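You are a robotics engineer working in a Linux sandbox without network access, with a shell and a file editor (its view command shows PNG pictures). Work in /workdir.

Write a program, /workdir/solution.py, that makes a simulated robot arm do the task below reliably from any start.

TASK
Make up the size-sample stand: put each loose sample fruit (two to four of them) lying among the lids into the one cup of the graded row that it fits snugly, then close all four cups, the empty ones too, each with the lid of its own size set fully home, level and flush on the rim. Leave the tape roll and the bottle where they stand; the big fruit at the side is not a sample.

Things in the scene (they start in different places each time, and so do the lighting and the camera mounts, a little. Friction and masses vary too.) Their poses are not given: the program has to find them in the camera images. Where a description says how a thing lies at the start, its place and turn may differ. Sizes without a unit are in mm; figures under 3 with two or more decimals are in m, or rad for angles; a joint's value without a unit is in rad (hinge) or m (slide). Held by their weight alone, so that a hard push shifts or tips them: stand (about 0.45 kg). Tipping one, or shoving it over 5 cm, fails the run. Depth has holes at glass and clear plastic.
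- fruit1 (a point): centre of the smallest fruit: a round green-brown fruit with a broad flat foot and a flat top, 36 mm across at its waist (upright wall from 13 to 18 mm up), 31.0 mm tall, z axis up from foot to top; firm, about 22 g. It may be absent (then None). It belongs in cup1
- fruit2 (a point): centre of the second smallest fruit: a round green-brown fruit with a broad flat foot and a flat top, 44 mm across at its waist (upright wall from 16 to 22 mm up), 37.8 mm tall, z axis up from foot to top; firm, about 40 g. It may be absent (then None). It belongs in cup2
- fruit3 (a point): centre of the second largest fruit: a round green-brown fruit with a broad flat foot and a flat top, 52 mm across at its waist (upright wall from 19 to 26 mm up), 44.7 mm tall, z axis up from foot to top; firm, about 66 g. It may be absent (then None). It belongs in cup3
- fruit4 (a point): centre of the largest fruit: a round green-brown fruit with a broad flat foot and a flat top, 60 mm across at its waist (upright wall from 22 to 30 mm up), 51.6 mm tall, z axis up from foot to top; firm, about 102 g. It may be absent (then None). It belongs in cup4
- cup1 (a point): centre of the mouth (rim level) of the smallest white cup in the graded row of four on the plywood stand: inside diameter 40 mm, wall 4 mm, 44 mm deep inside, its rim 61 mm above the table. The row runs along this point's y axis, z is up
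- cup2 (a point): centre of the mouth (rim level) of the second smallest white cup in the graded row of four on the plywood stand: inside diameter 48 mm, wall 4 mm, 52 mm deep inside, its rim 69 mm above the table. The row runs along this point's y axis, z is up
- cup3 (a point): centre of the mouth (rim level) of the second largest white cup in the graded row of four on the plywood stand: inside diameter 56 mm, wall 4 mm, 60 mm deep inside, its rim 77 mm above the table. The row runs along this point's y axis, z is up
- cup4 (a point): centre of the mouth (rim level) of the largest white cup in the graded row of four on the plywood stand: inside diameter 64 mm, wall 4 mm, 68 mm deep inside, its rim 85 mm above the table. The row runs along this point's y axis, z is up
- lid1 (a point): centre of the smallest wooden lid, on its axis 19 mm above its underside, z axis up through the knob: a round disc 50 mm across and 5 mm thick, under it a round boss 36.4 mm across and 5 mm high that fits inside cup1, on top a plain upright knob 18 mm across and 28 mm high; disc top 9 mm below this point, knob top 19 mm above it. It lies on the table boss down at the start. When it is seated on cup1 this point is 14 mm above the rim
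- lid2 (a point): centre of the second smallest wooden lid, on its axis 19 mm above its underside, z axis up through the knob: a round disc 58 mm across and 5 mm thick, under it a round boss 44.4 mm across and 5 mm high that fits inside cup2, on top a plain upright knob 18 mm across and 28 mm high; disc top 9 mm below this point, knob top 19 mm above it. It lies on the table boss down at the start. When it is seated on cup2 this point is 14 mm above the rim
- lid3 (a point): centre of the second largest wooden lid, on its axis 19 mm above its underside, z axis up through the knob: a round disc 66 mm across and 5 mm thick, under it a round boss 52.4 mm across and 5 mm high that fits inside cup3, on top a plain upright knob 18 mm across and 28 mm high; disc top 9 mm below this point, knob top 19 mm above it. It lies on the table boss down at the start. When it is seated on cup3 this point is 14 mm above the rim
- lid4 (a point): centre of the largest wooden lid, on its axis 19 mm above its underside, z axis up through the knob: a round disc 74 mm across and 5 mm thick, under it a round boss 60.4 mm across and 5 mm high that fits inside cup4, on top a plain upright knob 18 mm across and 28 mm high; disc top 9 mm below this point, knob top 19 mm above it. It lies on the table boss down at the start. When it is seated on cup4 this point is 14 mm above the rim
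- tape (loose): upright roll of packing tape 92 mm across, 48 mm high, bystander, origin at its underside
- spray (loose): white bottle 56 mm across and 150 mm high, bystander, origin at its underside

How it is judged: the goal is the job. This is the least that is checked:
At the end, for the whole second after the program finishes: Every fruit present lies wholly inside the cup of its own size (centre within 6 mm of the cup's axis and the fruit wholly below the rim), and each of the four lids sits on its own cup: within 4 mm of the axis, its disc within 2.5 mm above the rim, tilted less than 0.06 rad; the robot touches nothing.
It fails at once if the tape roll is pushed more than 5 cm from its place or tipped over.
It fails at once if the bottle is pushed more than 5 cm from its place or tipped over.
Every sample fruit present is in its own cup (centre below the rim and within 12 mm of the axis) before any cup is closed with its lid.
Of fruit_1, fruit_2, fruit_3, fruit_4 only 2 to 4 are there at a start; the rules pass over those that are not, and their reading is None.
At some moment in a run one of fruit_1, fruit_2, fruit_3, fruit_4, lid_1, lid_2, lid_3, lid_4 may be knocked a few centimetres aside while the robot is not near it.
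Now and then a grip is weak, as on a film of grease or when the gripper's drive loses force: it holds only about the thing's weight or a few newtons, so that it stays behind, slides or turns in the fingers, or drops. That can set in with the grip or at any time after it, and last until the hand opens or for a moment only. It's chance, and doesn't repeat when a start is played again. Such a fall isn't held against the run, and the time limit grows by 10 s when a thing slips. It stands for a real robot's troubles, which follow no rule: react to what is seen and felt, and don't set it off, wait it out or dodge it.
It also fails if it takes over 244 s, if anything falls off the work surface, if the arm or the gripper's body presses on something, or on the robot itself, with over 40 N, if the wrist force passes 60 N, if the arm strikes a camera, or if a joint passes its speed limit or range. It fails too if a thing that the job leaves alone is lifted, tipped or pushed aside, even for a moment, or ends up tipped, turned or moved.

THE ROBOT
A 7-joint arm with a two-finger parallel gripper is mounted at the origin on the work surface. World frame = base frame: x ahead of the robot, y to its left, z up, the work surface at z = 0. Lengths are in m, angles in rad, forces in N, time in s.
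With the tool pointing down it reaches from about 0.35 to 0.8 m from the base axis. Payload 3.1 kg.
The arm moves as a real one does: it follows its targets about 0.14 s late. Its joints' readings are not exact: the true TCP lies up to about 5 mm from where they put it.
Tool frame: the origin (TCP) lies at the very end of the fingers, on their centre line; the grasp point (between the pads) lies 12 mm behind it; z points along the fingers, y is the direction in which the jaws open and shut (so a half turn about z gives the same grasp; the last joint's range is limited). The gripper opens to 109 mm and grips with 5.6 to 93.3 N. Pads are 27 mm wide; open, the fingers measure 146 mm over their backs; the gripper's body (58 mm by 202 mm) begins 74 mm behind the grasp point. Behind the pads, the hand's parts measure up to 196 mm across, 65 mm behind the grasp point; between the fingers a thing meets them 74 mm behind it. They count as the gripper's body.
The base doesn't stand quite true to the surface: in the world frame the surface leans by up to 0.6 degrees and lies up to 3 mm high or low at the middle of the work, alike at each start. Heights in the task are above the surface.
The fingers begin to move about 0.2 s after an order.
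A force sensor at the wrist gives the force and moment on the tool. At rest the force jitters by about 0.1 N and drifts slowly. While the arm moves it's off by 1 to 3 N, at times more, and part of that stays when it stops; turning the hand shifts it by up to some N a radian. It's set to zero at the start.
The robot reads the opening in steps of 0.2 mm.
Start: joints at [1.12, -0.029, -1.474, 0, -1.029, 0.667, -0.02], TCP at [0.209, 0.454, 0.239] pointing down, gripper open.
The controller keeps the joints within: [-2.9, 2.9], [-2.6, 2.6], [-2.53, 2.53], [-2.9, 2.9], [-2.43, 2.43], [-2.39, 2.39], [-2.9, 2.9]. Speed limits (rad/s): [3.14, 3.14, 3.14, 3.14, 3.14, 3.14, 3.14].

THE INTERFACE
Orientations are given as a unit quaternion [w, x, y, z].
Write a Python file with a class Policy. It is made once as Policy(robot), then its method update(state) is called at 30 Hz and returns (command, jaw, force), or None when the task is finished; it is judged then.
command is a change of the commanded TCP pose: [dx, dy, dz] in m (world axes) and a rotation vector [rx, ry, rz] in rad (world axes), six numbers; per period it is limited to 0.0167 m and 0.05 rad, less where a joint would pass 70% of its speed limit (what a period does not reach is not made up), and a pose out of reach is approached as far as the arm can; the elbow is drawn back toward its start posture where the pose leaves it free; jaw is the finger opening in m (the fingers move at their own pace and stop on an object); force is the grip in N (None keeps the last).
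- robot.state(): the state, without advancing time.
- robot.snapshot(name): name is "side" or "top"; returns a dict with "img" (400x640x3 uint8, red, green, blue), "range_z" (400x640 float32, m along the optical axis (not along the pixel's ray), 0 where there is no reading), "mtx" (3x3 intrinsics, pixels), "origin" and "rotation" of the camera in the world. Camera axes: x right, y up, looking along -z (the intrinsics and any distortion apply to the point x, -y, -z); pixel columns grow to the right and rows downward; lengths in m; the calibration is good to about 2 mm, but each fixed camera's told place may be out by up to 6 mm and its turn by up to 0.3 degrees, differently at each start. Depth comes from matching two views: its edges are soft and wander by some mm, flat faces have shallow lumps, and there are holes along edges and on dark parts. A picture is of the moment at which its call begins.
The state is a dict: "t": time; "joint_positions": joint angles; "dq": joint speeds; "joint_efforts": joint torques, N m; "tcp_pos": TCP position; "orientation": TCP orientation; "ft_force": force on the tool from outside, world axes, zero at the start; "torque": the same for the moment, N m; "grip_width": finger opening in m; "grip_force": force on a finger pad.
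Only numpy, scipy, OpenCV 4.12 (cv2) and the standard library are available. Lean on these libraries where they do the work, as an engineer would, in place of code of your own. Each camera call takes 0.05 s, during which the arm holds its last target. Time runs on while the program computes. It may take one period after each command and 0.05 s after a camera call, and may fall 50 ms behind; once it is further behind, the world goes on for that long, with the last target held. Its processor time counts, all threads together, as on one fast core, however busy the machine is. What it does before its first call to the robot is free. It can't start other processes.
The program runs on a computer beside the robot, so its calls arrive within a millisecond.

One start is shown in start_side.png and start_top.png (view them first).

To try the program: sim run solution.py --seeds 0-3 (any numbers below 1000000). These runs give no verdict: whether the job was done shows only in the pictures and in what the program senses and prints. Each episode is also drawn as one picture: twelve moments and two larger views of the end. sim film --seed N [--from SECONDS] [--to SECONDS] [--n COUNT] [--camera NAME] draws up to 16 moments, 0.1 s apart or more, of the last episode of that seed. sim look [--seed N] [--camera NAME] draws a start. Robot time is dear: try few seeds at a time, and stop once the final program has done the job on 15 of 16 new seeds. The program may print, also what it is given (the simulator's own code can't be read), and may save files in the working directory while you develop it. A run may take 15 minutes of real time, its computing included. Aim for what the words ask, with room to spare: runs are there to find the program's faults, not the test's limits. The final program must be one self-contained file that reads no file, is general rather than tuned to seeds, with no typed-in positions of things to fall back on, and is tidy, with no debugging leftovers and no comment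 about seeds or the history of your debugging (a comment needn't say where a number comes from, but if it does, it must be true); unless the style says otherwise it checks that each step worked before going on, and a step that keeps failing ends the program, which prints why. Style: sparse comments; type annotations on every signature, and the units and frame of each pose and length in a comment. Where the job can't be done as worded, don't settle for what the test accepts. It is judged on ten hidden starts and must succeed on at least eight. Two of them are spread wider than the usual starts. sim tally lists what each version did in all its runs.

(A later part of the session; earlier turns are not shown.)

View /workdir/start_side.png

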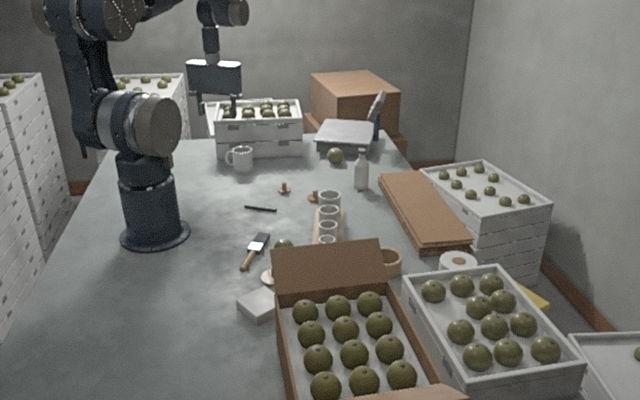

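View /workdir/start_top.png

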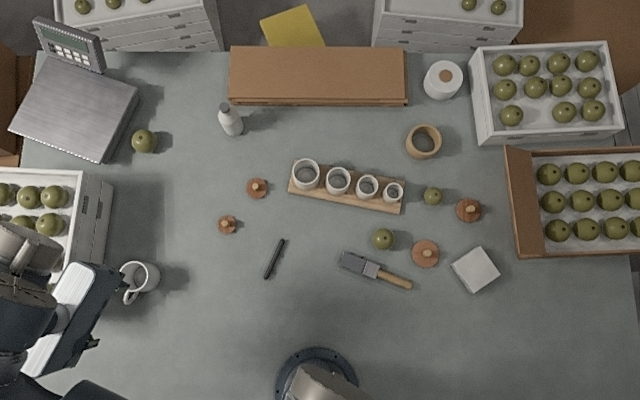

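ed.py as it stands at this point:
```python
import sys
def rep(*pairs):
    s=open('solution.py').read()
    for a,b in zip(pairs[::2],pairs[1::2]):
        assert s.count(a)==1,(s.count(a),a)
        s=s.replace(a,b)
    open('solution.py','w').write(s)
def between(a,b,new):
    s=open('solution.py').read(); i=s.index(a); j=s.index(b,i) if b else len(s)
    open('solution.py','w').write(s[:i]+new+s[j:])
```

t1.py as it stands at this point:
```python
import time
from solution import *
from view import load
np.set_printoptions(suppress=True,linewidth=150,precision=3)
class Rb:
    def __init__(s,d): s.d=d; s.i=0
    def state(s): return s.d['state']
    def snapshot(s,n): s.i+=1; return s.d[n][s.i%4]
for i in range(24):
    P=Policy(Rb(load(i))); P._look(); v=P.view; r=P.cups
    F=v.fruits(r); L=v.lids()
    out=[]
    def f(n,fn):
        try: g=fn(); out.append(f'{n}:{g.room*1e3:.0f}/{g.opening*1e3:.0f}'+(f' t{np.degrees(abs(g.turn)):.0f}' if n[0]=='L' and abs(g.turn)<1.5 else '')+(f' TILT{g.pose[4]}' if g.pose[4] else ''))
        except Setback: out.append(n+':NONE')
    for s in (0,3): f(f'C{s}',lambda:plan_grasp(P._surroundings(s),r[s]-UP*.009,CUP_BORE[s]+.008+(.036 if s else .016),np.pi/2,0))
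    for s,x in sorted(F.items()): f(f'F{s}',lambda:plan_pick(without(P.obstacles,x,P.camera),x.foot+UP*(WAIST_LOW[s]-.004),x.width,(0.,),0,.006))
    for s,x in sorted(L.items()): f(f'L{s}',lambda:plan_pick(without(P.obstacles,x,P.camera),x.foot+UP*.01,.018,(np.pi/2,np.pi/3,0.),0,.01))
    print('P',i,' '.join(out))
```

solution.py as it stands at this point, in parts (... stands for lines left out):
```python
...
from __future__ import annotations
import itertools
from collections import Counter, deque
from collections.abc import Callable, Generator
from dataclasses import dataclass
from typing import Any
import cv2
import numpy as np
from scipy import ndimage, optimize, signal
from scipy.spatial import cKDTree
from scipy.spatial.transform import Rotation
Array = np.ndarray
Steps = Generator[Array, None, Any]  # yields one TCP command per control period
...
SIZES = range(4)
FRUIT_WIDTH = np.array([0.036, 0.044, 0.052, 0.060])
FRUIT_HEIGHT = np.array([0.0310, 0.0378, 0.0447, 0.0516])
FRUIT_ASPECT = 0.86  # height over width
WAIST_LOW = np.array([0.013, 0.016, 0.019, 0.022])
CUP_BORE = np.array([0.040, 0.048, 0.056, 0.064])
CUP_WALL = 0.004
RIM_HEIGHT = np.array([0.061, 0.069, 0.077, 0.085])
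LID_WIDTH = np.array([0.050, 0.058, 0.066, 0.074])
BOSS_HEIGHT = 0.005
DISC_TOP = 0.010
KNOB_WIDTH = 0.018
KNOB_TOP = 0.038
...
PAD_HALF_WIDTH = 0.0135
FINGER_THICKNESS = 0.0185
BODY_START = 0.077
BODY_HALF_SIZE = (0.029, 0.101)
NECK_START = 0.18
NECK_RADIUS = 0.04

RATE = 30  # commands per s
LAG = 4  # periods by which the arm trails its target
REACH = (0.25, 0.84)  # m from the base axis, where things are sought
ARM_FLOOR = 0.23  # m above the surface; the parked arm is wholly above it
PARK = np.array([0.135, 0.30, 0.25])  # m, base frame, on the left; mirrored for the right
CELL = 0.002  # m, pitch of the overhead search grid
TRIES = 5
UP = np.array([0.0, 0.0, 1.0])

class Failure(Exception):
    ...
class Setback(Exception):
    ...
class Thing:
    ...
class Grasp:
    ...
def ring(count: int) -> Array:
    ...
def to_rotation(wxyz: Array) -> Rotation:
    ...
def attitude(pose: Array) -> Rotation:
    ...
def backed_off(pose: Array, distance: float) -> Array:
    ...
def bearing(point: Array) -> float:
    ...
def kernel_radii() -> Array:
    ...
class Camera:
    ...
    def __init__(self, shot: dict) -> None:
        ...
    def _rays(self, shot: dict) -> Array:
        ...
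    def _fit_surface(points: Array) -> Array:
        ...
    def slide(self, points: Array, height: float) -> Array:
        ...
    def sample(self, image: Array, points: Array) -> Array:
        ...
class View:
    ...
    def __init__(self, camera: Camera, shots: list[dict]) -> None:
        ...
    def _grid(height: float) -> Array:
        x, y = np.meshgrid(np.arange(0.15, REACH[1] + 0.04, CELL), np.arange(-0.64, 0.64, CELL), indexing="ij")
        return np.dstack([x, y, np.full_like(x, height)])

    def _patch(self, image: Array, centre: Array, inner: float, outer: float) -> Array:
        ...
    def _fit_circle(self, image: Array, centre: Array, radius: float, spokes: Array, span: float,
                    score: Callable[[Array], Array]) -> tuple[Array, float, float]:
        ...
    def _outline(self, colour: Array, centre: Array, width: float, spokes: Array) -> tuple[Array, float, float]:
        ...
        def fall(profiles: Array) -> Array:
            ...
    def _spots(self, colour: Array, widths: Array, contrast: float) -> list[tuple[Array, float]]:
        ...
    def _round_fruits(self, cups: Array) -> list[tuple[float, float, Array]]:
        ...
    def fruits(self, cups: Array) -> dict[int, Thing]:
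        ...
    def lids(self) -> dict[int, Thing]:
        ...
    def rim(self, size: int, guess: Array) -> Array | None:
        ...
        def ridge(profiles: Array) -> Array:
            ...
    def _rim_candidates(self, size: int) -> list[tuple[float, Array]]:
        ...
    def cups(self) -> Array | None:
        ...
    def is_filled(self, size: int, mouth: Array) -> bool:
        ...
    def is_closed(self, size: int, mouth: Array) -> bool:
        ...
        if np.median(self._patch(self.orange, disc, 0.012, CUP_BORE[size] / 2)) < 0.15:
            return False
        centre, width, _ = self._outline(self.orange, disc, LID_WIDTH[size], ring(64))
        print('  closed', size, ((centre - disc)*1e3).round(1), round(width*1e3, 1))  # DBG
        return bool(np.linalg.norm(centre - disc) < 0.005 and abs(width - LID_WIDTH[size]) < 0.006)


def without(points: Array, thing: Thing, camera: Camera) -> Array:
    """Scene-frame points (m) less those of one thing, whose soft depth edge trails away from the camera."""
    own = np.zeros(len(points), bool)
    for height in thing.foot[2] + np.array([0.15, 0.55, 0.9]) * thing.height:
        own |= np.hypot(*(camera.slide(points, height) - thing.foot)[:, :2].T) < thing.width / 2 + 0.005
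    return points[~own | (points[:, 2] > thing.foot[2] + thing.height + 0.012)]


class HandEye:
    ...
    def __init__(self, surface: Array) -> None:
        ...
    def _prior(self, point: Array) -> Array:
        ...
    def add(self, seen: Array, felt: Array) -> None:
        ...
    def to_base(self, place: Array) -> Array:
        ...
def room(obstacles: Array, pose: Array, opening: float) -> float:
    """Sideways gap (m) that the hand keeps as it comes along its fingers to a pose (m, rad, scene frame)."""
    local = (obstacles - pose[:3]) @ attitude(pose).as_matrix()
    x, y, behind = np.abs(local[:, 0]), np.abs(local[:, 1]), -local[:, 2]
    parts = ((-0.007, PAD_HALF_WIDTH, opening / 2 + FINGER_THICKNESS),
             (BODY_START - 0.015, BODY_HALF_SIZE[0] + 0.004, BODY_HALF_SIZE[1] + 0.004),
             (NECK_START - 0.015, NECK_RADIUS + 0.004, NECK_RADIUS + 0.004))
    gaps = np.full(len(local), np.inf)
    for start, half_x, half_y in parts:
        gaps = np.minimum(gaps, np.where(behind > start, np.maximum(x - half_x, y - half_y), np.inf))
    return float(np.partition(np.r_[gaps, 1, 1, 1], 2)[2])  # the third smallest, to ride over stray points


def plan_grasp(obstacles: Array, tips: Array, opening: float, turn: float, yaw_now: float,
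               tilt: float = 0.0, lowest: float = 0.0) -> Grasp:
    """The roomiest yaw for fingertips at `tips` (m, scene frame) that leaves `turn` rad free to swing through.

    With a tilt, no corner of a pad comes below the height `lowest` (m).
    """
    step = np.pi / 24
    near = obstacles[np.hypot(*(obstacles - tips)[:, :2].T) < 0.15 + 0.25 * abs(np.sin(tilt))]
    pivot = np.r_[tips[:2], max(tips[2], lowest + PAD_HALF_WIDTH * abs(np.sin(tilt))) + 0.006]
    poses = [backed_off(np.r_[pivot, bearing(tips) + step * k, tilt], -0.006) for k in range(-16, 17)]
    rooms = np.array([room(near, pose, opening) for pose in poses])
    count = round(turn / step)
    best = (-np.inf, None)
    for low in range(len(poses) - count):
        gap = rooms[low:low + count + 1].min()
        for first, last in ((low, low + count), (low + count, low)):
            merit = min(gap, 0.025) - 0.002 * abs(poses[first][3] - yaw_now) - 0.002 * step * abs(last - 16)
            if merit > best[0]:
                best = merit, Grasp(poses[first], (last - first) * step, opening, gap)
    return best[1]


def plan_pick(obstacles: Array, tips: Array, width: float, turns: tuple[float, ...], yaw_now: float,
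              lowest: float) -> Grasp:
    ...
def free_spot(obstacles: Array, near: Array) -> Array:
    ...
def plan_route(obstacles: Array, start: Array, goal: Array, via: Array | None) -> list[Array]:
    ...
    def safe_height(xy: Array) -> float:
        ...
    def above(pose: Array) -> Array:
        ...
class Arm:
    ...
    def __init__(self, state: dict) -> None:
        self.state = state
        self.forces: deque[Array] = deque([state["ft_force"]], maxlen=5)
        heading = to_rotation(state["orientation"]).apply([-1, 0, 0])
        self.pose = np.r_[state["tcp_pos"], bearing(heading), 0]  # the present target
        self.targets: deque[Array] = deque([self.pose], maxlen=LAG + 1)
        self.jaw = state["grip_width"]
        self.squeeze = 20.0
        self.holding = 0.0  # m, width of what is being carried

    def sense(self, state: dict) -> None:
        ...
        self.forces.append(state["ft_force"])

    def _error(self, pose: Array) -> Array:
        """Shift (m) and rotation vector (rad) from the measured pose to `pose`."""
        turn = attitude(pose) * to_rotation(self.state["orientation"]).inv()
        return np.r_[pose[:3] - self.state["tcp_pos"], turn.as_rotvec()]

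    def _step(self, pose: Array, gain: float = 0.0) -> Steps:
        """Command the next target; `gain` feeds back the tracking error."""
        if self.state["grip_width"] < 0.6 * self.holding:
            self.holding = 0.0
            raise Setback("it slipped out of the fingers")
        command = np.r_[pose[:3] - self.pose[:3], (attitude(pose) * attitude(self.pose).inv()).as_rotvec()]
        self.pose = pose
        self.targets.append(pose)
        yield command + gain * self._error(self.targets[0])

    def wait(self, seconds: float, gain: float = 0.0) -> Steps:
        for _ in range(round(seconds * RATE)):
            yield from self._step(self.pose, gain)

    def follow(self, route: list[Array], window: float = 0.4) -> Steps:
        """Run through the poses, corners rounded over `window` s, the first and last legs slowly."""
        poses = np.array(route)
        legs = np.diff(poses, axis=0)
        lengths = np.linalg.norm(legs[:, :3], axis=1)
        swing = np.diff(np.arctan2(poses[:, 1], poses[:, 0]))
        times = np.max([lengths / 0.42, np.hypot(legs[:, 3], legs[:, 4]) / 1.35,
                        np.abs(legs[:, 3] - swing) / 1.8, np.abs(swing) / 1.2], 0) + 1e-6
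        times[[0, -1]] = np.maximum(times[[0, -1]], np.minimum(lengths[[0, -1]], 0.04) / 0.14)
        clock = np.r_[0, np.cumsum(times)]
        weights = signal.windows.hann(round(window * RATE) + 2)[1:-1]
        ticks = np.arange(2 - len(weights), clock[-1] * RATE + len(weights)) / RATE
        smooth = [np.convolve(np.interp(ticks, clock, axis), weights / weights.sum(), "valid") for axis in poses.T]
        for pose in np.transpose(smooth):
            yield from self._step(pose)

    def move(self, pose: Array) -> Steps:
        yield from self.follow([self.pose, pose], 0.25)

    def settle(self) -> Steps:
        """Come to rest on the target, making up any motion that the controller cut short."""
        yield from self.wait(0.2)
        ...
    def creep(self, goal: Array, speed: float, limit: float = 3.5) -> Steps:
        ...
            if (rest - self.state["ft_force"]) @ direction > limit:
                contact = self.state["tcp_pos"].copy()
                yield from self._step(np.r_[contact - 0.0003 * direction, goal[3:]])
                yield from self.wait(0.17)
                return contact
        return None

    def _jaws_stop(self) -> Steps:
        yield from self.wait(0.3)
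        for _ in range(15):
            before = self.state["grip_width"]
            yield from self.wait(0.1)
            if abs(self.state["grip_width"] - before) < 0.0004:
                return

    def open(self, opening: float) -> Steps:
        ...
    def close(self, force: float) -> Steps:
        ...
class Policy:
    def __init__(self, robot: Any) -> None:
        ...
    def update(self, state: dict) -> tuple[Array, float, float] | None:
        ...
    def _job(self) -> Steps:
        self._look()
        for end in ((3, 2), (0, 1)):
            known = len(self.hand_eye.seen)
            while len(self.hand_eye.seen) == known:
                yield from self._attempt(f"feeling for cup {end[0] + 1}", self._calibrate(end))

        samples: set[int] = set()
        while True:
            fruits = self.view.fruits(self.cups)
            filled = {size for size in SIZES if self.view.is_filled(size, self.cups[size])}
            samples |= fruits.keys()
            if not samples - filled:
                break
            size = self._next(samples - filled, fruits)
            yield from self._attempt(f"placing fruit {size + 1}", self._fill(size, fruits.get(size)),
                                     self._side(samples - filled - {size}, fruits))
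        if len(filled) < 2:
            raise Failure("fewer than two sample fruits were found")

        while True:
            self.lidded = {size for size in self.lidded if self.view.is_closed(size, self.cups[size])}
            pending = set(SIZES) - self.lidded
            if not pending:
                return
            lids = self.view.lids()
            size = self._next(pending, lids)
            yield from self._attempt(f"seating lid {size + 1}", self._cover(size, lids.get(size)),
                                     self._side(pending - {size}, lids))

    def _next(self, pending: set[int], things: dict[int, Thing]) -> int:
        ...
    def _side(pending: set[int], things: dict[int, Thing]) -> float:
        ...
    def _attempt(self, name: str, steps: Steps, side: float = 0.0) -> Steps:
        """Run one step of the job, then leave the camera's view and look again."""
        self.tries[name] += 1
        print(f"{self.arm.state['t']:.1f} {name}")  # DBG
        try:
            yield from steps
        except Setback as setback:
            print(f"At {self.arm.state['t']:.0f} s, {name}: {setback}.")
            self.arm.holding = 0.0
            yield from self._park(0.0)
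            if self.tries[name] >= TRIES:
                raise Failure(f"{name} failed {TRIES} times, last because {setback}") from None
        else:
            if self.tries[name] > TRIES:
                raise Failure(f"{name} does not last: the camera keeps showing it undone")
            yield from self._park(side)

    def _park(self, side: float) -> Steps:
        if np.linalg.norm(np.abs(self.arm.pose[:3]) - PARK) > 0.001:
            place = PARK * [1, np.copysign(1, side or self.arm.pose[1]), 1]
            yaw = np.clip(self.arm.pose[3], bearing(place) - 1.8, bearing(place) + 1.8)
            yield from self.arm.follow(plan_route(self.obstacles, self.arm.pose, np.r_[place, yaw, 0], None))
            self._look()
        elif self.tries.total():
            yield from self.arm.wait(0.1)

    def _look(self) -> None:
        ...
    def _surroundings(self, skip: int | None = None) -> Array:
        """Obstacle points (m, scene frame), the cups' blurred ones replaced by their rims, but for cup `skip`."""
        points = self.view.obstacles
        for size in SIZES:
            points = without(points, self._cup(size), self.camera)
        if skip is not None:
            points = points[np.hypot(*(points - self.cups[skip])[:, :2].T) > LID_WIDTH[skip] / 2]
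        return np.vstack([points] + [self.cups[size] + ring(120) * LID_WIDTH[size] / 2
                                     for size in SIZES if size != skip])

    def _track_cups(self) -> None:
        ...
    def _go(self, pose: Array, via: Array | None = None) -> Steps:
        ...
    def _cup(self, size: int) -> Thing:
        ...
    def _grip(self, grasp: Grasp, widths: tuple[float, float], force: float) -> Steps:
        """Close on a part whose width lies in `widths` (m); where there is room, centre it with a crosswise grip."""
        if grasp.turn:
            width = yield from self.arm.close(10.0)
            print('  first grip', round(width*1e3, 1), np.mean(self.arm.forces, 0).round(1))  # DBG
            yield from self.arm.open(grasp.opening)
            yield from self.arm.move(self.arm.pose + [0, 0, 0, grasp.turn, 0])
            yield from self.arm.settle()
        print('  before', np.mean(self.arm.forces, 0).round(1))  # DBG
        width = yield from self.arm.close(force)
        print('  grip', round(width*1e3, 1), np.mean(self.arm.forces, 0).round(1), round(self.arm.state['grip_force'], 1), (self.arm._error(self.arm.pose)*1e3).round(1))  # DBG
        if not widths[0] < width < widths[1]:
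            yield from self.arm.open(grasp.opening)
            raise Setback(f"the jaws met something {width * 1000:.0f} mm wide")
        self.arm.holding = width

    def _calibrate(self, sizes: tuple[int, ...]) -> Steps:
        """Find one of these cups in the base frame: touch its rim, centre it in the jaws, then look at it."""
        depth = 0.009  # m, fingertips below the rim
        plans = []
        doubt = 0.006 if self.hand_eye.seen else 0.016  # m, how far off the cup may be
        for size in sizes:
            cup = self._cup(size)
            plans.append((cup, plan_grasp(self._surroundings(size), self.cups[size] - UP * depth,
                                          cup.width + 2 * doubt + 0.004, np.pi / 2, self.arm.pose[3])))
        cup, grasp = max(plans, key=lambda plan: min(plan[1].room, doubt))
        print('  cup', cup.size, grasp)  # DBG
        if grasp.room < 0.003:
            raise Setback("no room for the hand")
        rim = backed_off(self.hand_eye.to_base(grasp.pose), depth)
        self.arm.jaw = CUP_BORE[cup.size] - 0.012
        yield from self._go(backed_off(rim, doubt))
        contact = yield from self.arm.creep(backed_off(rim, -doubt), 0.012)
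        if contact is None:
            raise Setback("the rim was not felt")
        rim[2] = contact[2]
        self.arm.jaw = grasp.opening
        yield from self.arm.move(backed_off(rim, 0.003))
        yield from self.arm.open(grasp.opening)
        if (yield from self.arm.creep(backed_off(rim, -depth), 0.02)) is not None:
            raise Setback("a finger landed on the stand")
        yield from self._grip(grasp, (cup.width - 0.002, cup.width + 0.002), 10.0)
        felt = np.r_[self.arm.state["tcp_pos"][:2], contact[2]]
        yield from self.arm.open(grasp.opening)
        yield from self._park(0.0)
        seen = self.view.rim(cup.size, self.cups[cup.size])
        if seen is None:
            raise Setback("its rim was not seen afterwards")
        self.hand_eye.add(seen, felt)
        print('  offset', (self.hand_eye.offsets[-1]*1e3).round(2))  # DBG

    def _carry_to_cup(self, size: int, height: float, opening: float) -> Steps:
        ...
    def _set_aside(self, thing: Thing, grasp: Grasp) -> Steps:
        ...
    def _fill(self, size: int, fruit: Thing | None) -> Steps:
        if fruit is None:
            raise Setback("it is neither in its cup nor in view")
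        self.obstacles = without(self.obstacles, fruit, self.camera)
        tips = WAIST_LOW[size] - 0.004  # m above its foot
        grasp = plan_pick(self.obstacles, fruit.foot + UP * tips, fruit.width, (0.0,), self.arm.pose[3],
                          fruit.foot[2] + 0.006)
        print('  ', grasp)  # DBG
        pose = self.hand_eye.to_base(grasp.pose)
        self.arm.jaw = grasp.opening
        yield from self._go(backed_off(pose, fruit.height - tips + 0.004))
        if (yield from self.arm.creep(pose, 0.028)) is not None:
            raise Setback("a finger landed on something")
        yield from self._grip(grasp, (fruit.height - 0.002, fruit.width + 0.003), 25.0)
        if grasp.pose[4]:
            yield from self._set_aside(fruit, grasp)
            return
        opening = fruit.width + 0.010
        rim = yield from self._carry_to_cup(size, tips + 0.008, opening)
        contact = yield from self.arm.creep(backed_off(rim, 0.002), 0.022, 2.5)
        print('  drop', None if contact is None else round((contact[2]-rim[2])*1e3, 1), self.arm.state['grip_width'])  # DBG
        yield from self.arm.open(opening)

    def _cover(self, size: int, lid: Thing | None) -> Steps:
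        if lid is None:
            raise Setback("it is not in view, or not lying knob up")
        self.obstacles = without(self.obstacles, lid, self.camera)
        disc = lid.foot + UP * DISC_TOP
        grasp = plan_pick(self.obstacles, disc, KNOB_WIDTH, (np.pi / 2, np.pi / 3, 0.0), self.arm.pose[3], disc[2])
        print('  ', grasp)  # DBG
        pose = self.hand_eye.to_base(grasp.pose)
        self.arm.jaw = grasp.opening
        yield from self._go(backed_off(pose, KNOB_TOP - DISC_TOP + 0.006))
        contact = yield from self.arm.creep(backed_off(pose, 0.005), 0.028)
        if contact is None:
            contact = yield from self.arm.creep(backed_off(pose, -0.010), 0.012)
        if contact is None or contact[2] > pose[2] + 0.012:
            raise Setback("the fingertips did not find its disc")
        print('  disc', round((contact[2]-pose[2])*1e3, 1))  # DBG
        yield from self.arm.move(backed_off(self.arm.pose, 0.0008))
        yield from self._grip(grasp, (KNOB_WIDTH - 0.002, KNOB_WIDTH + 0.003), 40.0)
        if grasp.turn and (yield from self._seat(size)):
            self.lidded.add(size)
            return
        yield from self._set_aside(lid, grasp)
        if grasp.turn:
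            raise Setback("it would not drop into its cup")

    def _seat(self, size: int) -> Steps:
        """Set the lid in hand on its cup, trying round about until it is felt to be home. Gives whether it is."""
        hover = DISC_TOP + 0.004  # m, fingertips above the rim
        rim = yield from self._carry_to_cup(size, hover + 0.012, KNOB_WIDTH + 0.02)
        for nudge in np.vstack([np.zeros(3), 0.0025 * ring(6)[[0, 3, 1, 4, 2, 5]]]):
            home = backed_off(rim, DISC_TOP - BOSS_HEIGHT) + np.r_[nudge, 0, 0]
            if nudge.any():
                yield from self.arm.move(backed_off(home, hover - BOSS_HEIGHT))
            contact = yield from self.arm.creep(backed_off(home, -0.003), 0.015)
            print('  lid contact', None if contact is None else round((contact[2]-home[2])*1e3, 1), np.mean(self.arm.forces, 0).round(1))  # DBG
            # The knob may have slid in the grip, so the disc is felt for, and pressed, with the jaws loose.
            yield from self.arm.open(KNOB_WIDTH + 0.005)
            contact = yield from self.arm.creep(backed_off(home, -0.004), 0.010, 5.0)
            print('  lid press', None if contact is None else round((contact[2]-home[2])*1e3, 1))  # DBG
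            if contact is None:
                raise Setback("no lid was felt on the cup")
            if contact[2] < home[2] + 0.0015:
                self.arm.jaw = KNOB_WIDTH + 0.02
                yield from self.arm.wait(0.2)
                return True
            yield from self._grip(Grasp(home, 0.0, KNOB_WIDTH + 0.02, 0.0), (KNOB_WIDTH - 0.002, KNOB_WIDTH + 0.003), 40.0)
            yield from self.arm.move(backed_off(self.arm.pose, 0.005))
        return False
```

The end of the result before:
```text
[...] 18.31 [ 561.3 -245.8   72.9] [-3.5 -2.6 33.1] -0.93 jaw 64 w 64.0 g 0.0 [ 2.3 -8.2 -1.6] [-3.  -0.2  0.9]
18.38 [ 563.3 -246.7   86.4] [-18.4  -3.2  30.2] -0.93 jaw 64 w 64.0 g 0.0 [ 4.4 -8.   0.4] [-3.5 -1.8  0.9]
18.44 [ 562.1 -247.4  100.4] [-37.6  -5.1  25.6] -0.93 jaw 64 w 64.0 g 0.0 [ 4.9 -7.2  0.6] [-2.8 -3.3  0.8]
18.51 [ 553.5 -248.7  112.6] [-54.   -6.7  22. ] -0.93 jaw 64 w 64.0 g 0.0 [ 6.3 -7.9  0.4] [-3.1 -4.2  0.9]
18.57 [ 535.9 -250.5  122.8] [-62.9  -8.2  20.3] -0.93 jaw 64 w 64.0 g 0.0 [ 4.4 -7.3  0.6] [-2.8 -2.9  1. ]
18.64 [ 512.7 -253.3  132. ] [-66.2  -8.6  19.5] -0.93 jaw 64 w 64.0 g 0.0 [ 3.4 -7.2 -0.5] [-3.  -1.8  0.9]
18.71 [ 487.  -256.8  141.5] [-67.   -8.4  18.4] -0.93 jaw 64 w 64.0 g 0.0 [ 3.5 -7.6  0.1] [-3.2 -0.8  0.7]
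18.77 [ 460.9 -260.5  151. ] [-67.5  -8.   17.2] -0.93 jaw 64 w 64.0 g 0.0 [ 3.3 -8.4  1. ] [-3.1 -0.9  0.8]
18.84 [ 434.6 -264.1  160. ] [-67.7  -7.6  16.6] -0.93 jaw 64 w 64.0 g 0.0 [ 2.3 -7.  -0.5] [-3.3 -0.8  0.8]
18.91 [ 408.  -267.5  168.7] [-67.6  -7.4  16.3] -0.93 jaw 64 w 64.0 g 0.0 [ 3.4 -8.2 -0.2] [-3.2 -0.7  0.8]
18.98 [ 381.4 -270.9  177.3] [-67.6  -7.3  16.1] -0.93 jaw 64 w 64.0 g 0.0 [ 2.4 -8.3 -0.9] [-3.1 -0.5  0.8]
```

```bash
cd /workdir; cat > probe3.py <<'E'
import numpy as np
from scipy.spatial.transform import Rotation as R
np.set_printoptions(suppress=True,precision=1,linewidth=200)
class Policy:
    def __init__(s, robot):
        s.s=robot.state(); s.g=s.run(); s.b=np.zeros(3)
    def update(s,st):
        s.s=st
        try: c=next(s.g)
        except StopIteration: return None
        return np.r_[c,0,0,0],.05,20
    def run(s):
        d=np.array([.6,.1,.2])-s.s['tcp_pos']; f=lambda u:u*u*u*(10-15*u+6*u*u)
        for i in range(70): yield d*(f((i+1)/70)-f(i/70))
        for i in range(45): yield np.zeros(3)
        p=s.s['tcp_pos'].copy(); H=[p]*5
        for g in (0,.6,1.2):
            for name,steps in (('down',[[0,0,-.0005]]*24),('up',[[0,0,.0005]]*4+[[0,0,0]]*26),('side',[[.0005,.0005,0]]*4+[[0,0,0]]*20)):
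                E=[]
                for v in steps:
                    p=p+v; H.append(p); b=g*(H[-5]-s.s['tcp_pos']); yield v+b-s.b; s.b=b; E.append((H[-4]-s.s['tcp_pos'])*1e3)
                print(g,name); print(np.array(E)[1::2].T)
E
sim run probe3.py --seeds 0
```

```text
seed 0: ran (12.93 s)
  peaks (forces smoothed over 0.04 s; joint_speed as a share of its limit): {'wrist_N': 22.5, 'joint_speed': 0.49}
  printed:
    0 down
    [[-0.  -0.1 -0.3 -0.3 -0.1  0.2  0.2  0.1  0.1  0.   0.   0.1]
     [ 0.  -0.  -0.  -0.  -0.   0.  -0.  -0.1 -0.1 -0.1 -0.1 -0.1]
     [-0.  -0.5 -1.4 -1.5 -1.  -0.6 -0.4 -0.4 -0.5 -0.5 -0.5 -0.4]]
    0 up
    [[ 0.1  0.4  0.1 -0.1 -0.2 -0.1 -0.2 -0.2 -0.2 -0.2 -0.2 -0.2 -0.1 -0.  -0. ]
     [-0.1 -0.1 -0.1 -0.1 -0.1 -0.1 -0.2 -0.1 -0.2 -0.2 -0.2 -0.2 -0.1 -0.1 -0.1]
     [-0.4  0.3  1.   1.1  1.1  0.9  0.6  0.5  0.5  0.4  0.4  0.3  0.4  0.4  0.4]]
    0 side
    [[ 0.   0.6  0.6 -0.1 -0.   0.4  0.2  0.   0.1  0.1  0.   0.1]
     [-0.1  0.4  1.2  1.1  0.7  0.5  0.3  0.2  0.1  0.  -0.  -0.1]
     [ 0.3 -0.1 -1.1 -1.4 -0.7 -0.1 -0.1 -0.3 -0.2 -0.1 -0.2 -0.1]]
    0.6 down
    [[ 0.1  0.  -0.2 -0.4 -0.1  0.5  0.7 -0.  -0.7 -0.4  0.4  1. ]
     [-0.1 -0.1 -0.1 -0.1 -0.1 -0.   0.  -0.1 -0.2 -0.2 -0.   0.1]
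     [ 0.  -0.5 -1.2 -1.3 -0.5  0.3  0.3 -0.4 -0.8 -0.6  0.3  0.6]]
    0.6 up
    [[ 0.3 -0.1  0.3 -0.1 -0.8 -0.9 -0.4 -0.4 -0.5 -0.1  0.2  0.1  0.   0.1  0.1]
     [-0.  -0.1 -0.1 -0.1 -0.2 -0.2 -0.2 -0.1 -0.2 -0.1 -0.1 -0.1 -0.1 -0.1 -0.1]
     [-0.2 -0.   1.4  1.5  0.7  0.1 -0.2 -0.6 -0.7 -0.3  0.1  0.  -0.1 -0.   0.1]]
    0.6 side
    [[ 0.   0.5  1.   0.4  0.   0.2 -0.   0.1  0.2  0.1 -0.1  0. ]
     [-0.1  0.4  0.7  0.2 -0.3 -0.3 -0.2 -0.3 -0.3 -0.3 -0.3 -0.3]
     [-0.1 -0.3 -0.3  0.1  0.5  0.7  0.4  0.4  0.6  0.2 -0.1 -0.1]]
    1.2 down
    [[-0.  -0.   0.3  0.4  0.3 -0.4 -0.8 -0.2  1.1  1.7 -0.6 -2.5]
     [-0.3 -0.3 -0.2 -0.1  0.  -0.1 -0.2 -0.1  0.1  0.2 -0.2 -0.4]
     [-0.3 -0.8 -0.8 -0.2 -0.4 -0.9 -1.  -0.2  1.2  1.  -0.8 -1.8]]
    1.2 up
    [[ -1.1   2.2   3.1   0.3  -5.   -4.2   2.6   9.    3.7  -9.4 -10.9   4.   18.3   6.6 -19.9]
     [ -0.2   0.2   0.4  -0.   -0.7  -0.6   0.3   1.2   0.5  -1.3  -1.4   0.6   2.5   0.9  -2.7]
     [ -0.5   2.5   3.2  -0.7  -4.6  -2.9   3.6   6.3   0.1  -7.6  -4.8   6.7  10.1  -2.4 -15. ]]
    1.2 side
    [[-21.6   9.7  34.7  11.5 -28.  -25.1  14.8  37.3   5.8 -33.7 -23.6  19.8]
     [ -2.4   2.    5.4   1.7  -3.3  -2.8   2.3   4.9   0.6  -4.2  -2.4   3.1]
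     [ -6.3  14.6  16.   -6.2 -21.9  -4.5  21.5  16.8 -12.6 -27.1  -3.4  23.7]]
seed 0 drawn, picture: /workdir/pics/film_28_0.png
1 run
```

```bash
cd /workdir; cat > e2.py <<'E'
from ed import *
between('    def _step(self','    def follow(self','''    def _step(self, pose: Array) -> Steps:
        if self.state["grip_width"] < 0.6 * self.holding:
            self.holding = 0.0
            raise Setback("it slipped out of the fingers")
        command = np.r_[pose[:3] - self.pose[:3], (attitude(pose) * attitude(self.pose).inv()).as_rotvec()]
        self.pose = pose
        yield command

    def wait(self, seconds: float) -> Steps:
        for _ in range(round(seconds * RATE)):
            yield from self._step(self.pose)

''')
between('    def move(self','    def _jaws_stop','''    def make_up(self) -> Steps:
        """At rest, take up any difference between the controller's target and this one."""
        error = self._error(self.pose)
        if np.linalg.norm(error[:3]) > 0.0006 or np.linalg.norm(error[3:]) > 0.004:
            print('  make up', (error*1e3).round(1))  # DBG
            count = int(max(np.linalg.norm(error[:3]) / 0.002, np.linalg.norm(error[3:]) / 0.01)) + 1
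            for _ in range(count):
                yield error / count

    def settle(self, tolerance: float = 0.0015) -> Steps:
        """Wait until the hand rests within `tolerance` m of its target."""
        for _ in range(3):
            calm = 0
            for _ in range(int(1.2 * RATE)):
                yield from self._step(self.pose)
                error = self._error(self.pose)
                near = np.linalg.norm(error[:3]) < tolerance and np.linalg.norm(error[3:]) < 0.012
                calm = calm + 1 if near else 0
                if calm == 3:
                    return
            yield from self.make_up()
        raise Setback("the arm does not reach its target")

    def move(self, pose: Array, tolerance: float = 0.0015) -> Steps:
        yield from self.follow([self.pose, pose], 0.25)
        yield from self.settle(tolerance)

    def creep(self, goal: Array, speed: float, limit: float = 3.5) -> Steps:
        """Go straight to `goal` at `speed` m/s. On meeting `limit` N, draw back and give the place (m) of contact."""
        start, rest = self.pose, np.mean(self.forces, 0)
        length = np.linalg.norm(goal[:3] - start[:3]) + 1e-9
        direction = (goal[:3] - start[:3]) / length
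        count = int(np.ceil(length / speed * RATE))
        for tick in range(1, count + LAG + 2):
            yield from self._step(start + (goal - start) * min(tick / count, 1))
            if (rest - self.state["ft_force"]) @ direction > limit:
                contact = self.state["tcp_pos"].copy()
                yield from self._draw_back(contact, direction)
                return contact
        return None

    def _draw_back(self, contact: Array, direction: Array) -> Steps:
        """Leave a contact (m); joint friction keeps the hand on it for a while after the target has left."""
        clear = np.r_[self.pose[:3] + direction * ((contact - self.pose[:3]) @ direction - GAP), self.pose[3:]]
        for _ in range(RATE):
            yield from self._step(clear - np.r_[direction * 0.0015, 0, 0])
            if (contact - self.state["tcp_pos"]) @ direction > 0.0002:
                break
        yield from self._step(clear)

''')
rep("        self.targets: deque[Array] = deque([self.pose], maxlen=LAG + 1)\n","",
"REACH = (0.25, 0.84)","GAP = 0.0015  # m by which the hand draws back from a contact\nREACH = (0.25, 0.9)",
"np.arange(0.15, REACH[1] + 0.04, CELL)","np.arange(0.15, REACH[1], CELL)",
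"def without(points: Array, thing: Thing, camera: Camera)","def without(points: Array, thing: Thing, camera: Camera, margin: float = 0.005)",
"< thing.width / 2 + 0.005","< thing.width / 2 + margin",
"self._cup(size), self.camera)","self._cup(size), self.camera, 0.011)",
"np.maximum(x - half_x, y - half_y), np.inf))","distance, np.inf))",
"        gaps = np.minimum(gaps,","""        dx, dy = x - half_x, y - half_y
        distance = np.where((dx > 0) & (dy > 0), np.hypot(dx, dy), np.maximum(dx, dy))
        gaps = np.minimum(gaps,""",
"step = np.pi / 24","step = np.pi / 48","range(-16, 17)","range(-32, 33)","abs(last - 16)","abs(last - 32)",
"""            yield from self.arm.move(self.arm.pose + [0, 0, 0, grasp.turn, 0])
            yield from self.arm.settle()
""","""            yield from self.arm.move(self.arm.pose + [0, 0, 0, grasp.turn, 0], 0.0006)
""",
"""        self.arm.jaw = grasp.opening
        yield from self.arm.move(backed_off(rim, 0.003))
""","",
"        yield from self.arm.move(backed_off(self.arm.pose, 0.0008))\n","",
"hover = DISC_TOP + 0.004","hover = DISC_TOP + GAP + 0.004",
"yield from self.arm.move(backed_off(self.arm.pose, 0.005))","yield from self.arm.move(backed_off(home, hover - BOSS_HEIGHT))",
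"""        self._look()
        for end""","""        self._look()
        yield from self._park(1.0)
        for end""",
"""            self._look()
        elif self.tries.total():
            yield from self.arm.wait(0.1)
""","""            self._look()
            yield from self.arm.wait(0.3)
            yield from self.arm.make_up()
""",
"""            yield from self._park(0.0)
            if self.tries[name] >= TRIES""","""            yield from self._park(0.0)
            self._look()
            if self.tries[name] >= TRIES""",
)
E
python3 e2.py;OMP_NUM_THREADS=1 python3 t1.py | cut -c1-90;  (cat solution.py rec.txt; echo STOP=999) > dbg.py; sim run dbg.py --seeds 0
```

```text
P 0 C0:6/64 C3:10/108 F0:25/62 F1:30/70 F2:59/78 F3:14/86 TILT0.25 L0:13/44 L1:24/44 L2:22
P 1 C0:6/64 C3:5/108 F0:8/62 TILT-0.45 F1:15/70 F3:109/86 L0:30/44 L1:26/44 L2:16/44 t0 L3
P 2 C0:3/64 C3:15/108 F0:26/62 F2:16/78 F3:30/86 L0:8/44 t0 TILT0.25 L1:25/44 L2:26/44 L3:
P 3 C0:8/64 C3:1/108 F0:56/62 F1:26/70 F2:18/78 F3:27/86 L0:32/44 L1:25/44 L2:35/44 L3:26/
P 4 C0:-0/64 C3:15/108 F0:62/62 F1:26/70 TILT0.25 F2:37/78 F3:30/86 L0:20/44 L1:29/44 L2:4
P 5 C0:-1/64 C3:14/108 F0:35/62 F1:25/70 F2:94/78 F3:15/86 TILT-0.45 L0:22/44 t0 L1:33/44 
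P 6 C0:8/64 C3:2/108 F0:10/62 F1:27/70 F2:26/78 F3:27/86 L0:26/44 t0 TILT-0.45 L1:25/44 L2
P 7 C0:1/64 C3:15/108 F0:26/62 F1:23/70 F2:25/78 F3:54/86 L0:25/44 L1:25/44 L2:53/44 L3:58
P 8 C0:0/64 C3:-6/108 F1:24/70 F2:9/78 TILT0.45 F3:23/86 L0:27/44 L1:33/44 L2:41/44 L3:25/
P 9 C0:6/64 C3:8/108 F0:28/62 F2:11/78 F3:22/86 L0:56/44 L1:39/44 L2:41/44 L3:29/44
P 10 C0:1/64 C3:13/108 F0:25/62 F1:26/70 TILT0.25 F2:27/78 L0:40/44 L1:25/44 L2:40/44 L3:1
P 11 C0:3/64 C3:14/108 F1:56/70 F2:44/78 L0:48/44 L1:91/44 L2:27/44 t0 TILT0.25 L3:70/44
P 12 C0:-0/64 C3:14/108 F1:40/70 F2:16/78 TILT-0.25 F3:26/86 L0:29/44 L1:54/44 L2:29/44 L3
P 13 C0:1/64 C3:15/108 F0:38/62 F2:34/78 F3:56/86 L0:49/44 L1:54/44 L2:28/44 L3:27/44 t0
P 14 C0:8/64 C3:8/108 F0:48/62 F1:26/70 F2:25/78 F3:51/86 L0:24/44 L1:24/44 L2:9/44 t0 TIL
P 15 C0:4/64 C3:13/108 F0:37/62 F1:12/70 F2:47/78 F3:25/86 L0:68/44 L1:23/44 t0 TILT0.25 L
P 16 C0:4/64 C3:12/108 F0:51/62 F1:39/70 F2:62/78 F3:24/86 L0:22/44 L1:26/44 t0 TILT0.25 L
P 17 C0:3/64 C3:15/108 F0:30/62 F1:30/70 F2:18/78 F3:25/86 L0:34/44 L1:41/44 L2:30/44 L3:4
P 18 C0:-1/64 C3:14/108 F0:61/62 F1:50/70 F2:25/78 TILT-0.25 F3:62/86 L0:35/44 L1:28/44 t0
P 19 C0:1/64 C3:15/108 F0:25/62 F1:25/70 F2:72/78 F3:26/86 L0:21/44 L1:24/44 L2:10/44 t60 
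P 20 C0:8/64 C3:2/108 F0:36/62 F2:38/78 L0:28/44 L1:58/44 L2:17/44 t0 L3:32/44
P 21 C0:4/64 C3:15/108 F0:19/62 TILT-0.45 F3:32/86 L0:19/44 t0 TILT0.25 L1:33/44 L2:11/44 
P 22 C0:6/64 C3:8/108 F0:79/62 F1:14/70 F2:29/78 F3:77/86 L0:27/44 t0 L1:68/44 L2:36/44 L3
P 23 C0:2/64 C3:15/108 F1:26/70 F2:86/78 L0:30/44 L1:37/44 L2:15/44 L3:26/44 t0 TILT0.25
seed 0: stopped at 146.44 s: the program stopped with an error, or used up its computing time (146.44 s, 2.09 s of it while the program computed)
  peaks (forces smoothed over 0.04 s; joint_speed as a share of its limit): {'wrist_N': 12.23, 'joint_speed': 0.58}
  printed:
    Traceback (most recent call last):
      File "/workdir/dbg.py", line 865, in update
        if o is None: pickle.dump((s.log,s.looks),open(f'/workdir/data/r{s.key}.pkl','wb'))
                      ~~~~~~~~~~~^^^^^^^^^^^^^^^^^^^^^^^^^^^^^^^^^^^^^^^^^^^^^^^^^^^^^^^^^^
    OSError: [Errno 27] File too large
    KEY 255454
      make up [ -3.7  -6.5 -10.5  -0.8   0.3   0.1]
    2.3 feeling for cup 4
      cup 3 Grasp(pose=array([ 0.61712542, -0.01253177,  0.076     ,  2.07409121,  0.        ]), turn=-1.5707963267948966, opening=np.float64(0.10800000000000001), room=np.float64(0.010056866765458429))
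      first grip 72.1 [-5.1 -1.9  0.4]
      make up [ 0.1  0.3  0.7  0.3 -0.7  0.2]
      before [ 2.6 -1.6 -0.2]
      grip 72.1 [ 2.8 -1.7 -0.3] 10.0 [ 0.   0.2  0.   0.1 -0.1  0.3]
      cup moved 0 [-0.6  3.2  0. ]
      cup moved 1 [1.3 2.8 0. ]
      cup moved 2 [3.1 2.4 0. ]
      cup moved 3 [5.3 2.  0. ]
      make up [-0.9  0.1 -0.7  1.9  1.  -2.2]
      offset [-5.31 -2.2  -3.74]
    16.6 feeling for cup 1
      cup 0 Grasp(pose=array([ 0.56975976, -0.24489002,  0.052     , -2.50033513,  0.        ]), turn=1.5707963267948966, opening=np.float64(0.064), room=np.float64(0.005095258632661198))
      first grip 47.3 [-4.1 -9.  -0.1]
      make up [ 0.9 -0.1  0.7 -1.2  1.7  2. ]
      before [ 2.8 -8.3 -0.3]
      grip 48.1 [ 2.8 -8.3 -0.6] 10.0 [ 0.1 -0.1  0.1 -0.3 -0.2  0.2]
      make up [-0.7 -0.  -0.4  1.2  0.2 -2.2]
      offset [-5.09 -2.24 -3.45]
      filled 0 0.0 44
      filled 1 -0.0 50
      filled 2 -0.01 60
      filled 3 -0.0 69
    29.6 placing fruit 4
       Grasp(pose=array([ 0.41820968, -0.39086054,  0.01818653,  1.0180814 ,  0.25      ]), turn=0.0, opening=np.float64(0.086), room=np.float64(0.016163530103620437))
      before [ 0.6 -0.7 -1.3]
      grip 59.0 [ 0.5 -0.4 -0.5] 25.0 [ 0.6  0.1  0.4  1.1 -0.4  2.1]
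      make up [ 0.5  0.6  0.   1.  -1.2  3.4]
      filled 0 0.0 42
      filled 1 -0.0 52
      filled 2 -0.0 60
      filled 3 -0.0 67
    41.3 placing fruit 3
       Grasp(pose=array([0.48095175, 0.41798672, 0.015     , 0.71546861, 0.        ]), turn=0.0, opening=np.float64(0.078), room=np.float64(0.047372290414297955))
      before [ 2.  -0.7 -0.3]
      grip 50.9 [ 2.  -0.8  0.8] 25.0 [-0.1 -0.8  0.4 -1.1  1.1 -1.2]
      place room 26
      drop None 0.050935
      filled 0 0.0 44
      filled 1 -0.0 51
      filled 2 0.24 15
      filled 3 -0.01 68
    51.9 placing fruit 4
       Grasp(pose=array([ 0.36228163, -0.29954144,  0.018     ,  0.35631596,  0.        ]), turn=0.0, opening=np.float64(0.086), room=np.float64(0.026108038268335694))
      before [ 2.9 -2.1 -0.4]
      grip 59.1 [ 3.3 -2.1  0.2] 25.0 [ 0.2 -0.4  0.4 -0.   0.5 -1.1]
      place room 1000
      drop None 0.059118
      make up [-0.4 -1.  -0.5 -2.2  1.   0.3]
      filled 0 -0.0 42
      filled 1 -0.01 52
      filled 2 0.24 14
      filled 3 0.24 13
    62.3 placing fruit 2
       Grasp(pose=array([0.50281762, 0.45365755, 0.012     , 0.79949608, 0.        ]), turn=0.0, opening=np.float64(0.06999999999999999), room=np.float64(0.025515573696566842))
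      before [ 1.7 -0.5 -0.3]
      grip 42.9 [ 1.8 -0.8  0.5] 25.0 [ 0.4  0.2  0.9  1.3  1.9 -1.7]
      place room 25
      drop None 0.042919
      make up [-0.3  0.5  0.1  3.7  1.9 -3.5]
      filled 0 -0.0 43
      filled 1 0.23 13
      filled 2 0.24 15
      filled 3 0.23 14
    72.8 placing fruit 1
       Grasp(pose=array([ 0.45816542, -0.29626292,  0.009     , -0.50855176,  0.        ]), turn=0.0, opening=np.float64(0.062), room=np.float64(0.02900440748056459))
      before [ 3.9 -6.4 -0.1]
      grip 34.7 [ 3.9 -6.3  0.7] 25.0 [ 0.8 -0.   0.8 -1.4  1.4  2.1]
      place room 25
      drop None 0.034735999999999996
      make up [0.5 0.1 0.4 1.3 2.2 0.9]
      filled 0 0.24 11
      filled 1 0.24 14
      filled 2 0.24 16
      filled 3 0.24 14
    81.7 seating lid 4
       Grasp(pose=array([ 0.42235091, -0.12769889,  0.01      , -1.79896021,  0.        ]), turn=1.5707963267948966, opening=0.044, room=np.float64(0.05493361933243374))
      disc 0.6
      first grip 17.7 [ -1.  -10.1  -0.5]
      before [ 4.1 -4.8 -0.2]
      grip 17.2 [ 3.9 -4.8 -0.1] 40.0 [ 0.3 -0.2  0.4 -0.2 -1.2  1.1]
      place room 1000
      lid contact 1.4 [ 4.1 -4.9 -0.6]
      lid press 0.2
      make up [-0.4 -0.4 -0.4 -2.  -0.5  2.8]
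      closed 3 [ 0.2 -0.5  0. ] 69.7
    96.7 seating lid 2
       Grasp(pose=array([ 0.47771685,  0.11072822,  0.01      , -0.95033297,  0.        ]), turn=1.5707963267948966, opening=0.044, room=np.float64(0.024341922530280207))
      disc -0.1
      first grip 17.7 [ 2.7 -8.3 -0.2]
      make up [ 0.8  0.2  0.8  1.9  0.7 -1.7]
      before [ 2.4 -1.2 -0.2]
      grip 17.2 [ 2.3 -1.1 -0.1] 40.0 [-0.1 -0.  -0.   0.   0.3 -0.1]
      place room 25
      lid contact 1.2 [ 0.8 -0.2  0.4]
      lid press 0.2
      make up [-0.5 -0.3 -0.9 -2.   0.7  1.3]
      closed 1 [ 2.1 -2.1  0. ] 56.4
      closed 3 [ 0.3 -0.3  0. ] 70.0
    113.6 seating lid 3
       Grasp(pose=array([0.49220931, 0.00430427, 0.01      , 0.20509411, 0.        ]), turn=-1.0471975511965976, opening=0.044, room=np.float64(0.024664534879056562))
      disc 0.4
      first grip 17.7 [ 3.7 -2.6 -0.5]
      make up [ 0.4  0.3  0.9 -1.  -1.9 -1.3]
      before [ 3.1 -8.  -0. ]
      grip 17.2 [ 3.3 -7.8  0.2] 40.0 [-0.  -0.1  0.  -0.2  0.2  0.2]
      place room 26
      lid contact 1.6 [ 1.4 -9.1  0.2]
      lid press 0.2
      make up [-0.6 -0.2 -0.8 -1.9  0.7  1.7]
      closed 1 [ 2.  -2.6  0. ] 57.1
      closed 2 [ 2.8 -0.3  0. ] 65.1
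      closed 3 [ 0.4 -0.6  0. ] 69.6
    129.7 seating lid 1
       Grasp(pose=array([ 0.56120503,  0.09944258,  0.01      , -1.85357086,  0.        ]), turn=1.5707963267948966, opening=0.044, room=np.float64(0.01898571334399573))
      disc -0.9
      first grip 17.7 [-0.7 -9.8  1.9]
      make up [-0.6  0.1  0.3  1.2  2.  -0.5]
      before [ 5.4 -5.1  6.4]
      grip 17.2 [ 4.8 -4.   7.2] 40.1 [ 0.  -0.2  0.2  0.9  0.6 -2. ]
      place room 26
      lid contact 0.2 [ 1.4 -8.7 -0.1]
      lid press 0.2
      make up [ 0.7  0.4  0.  -0.  -1.1 -2.8]
      closed 0 [ 0.6 -2.9  0. ] 46.4
      closed 1 [ 2.1 -2.3  0. ] 56.8
      closed 2 [ 2.7 -0.7  0. ] 65.0
      closed 3 [ 0.2 -0.7  0. ] 69.4
    Done after 146 s.
seed 0 drawn, picture: /workdir/pics/film_29_0.png
1 run
```

View /workdir/pics/film_29_0.png

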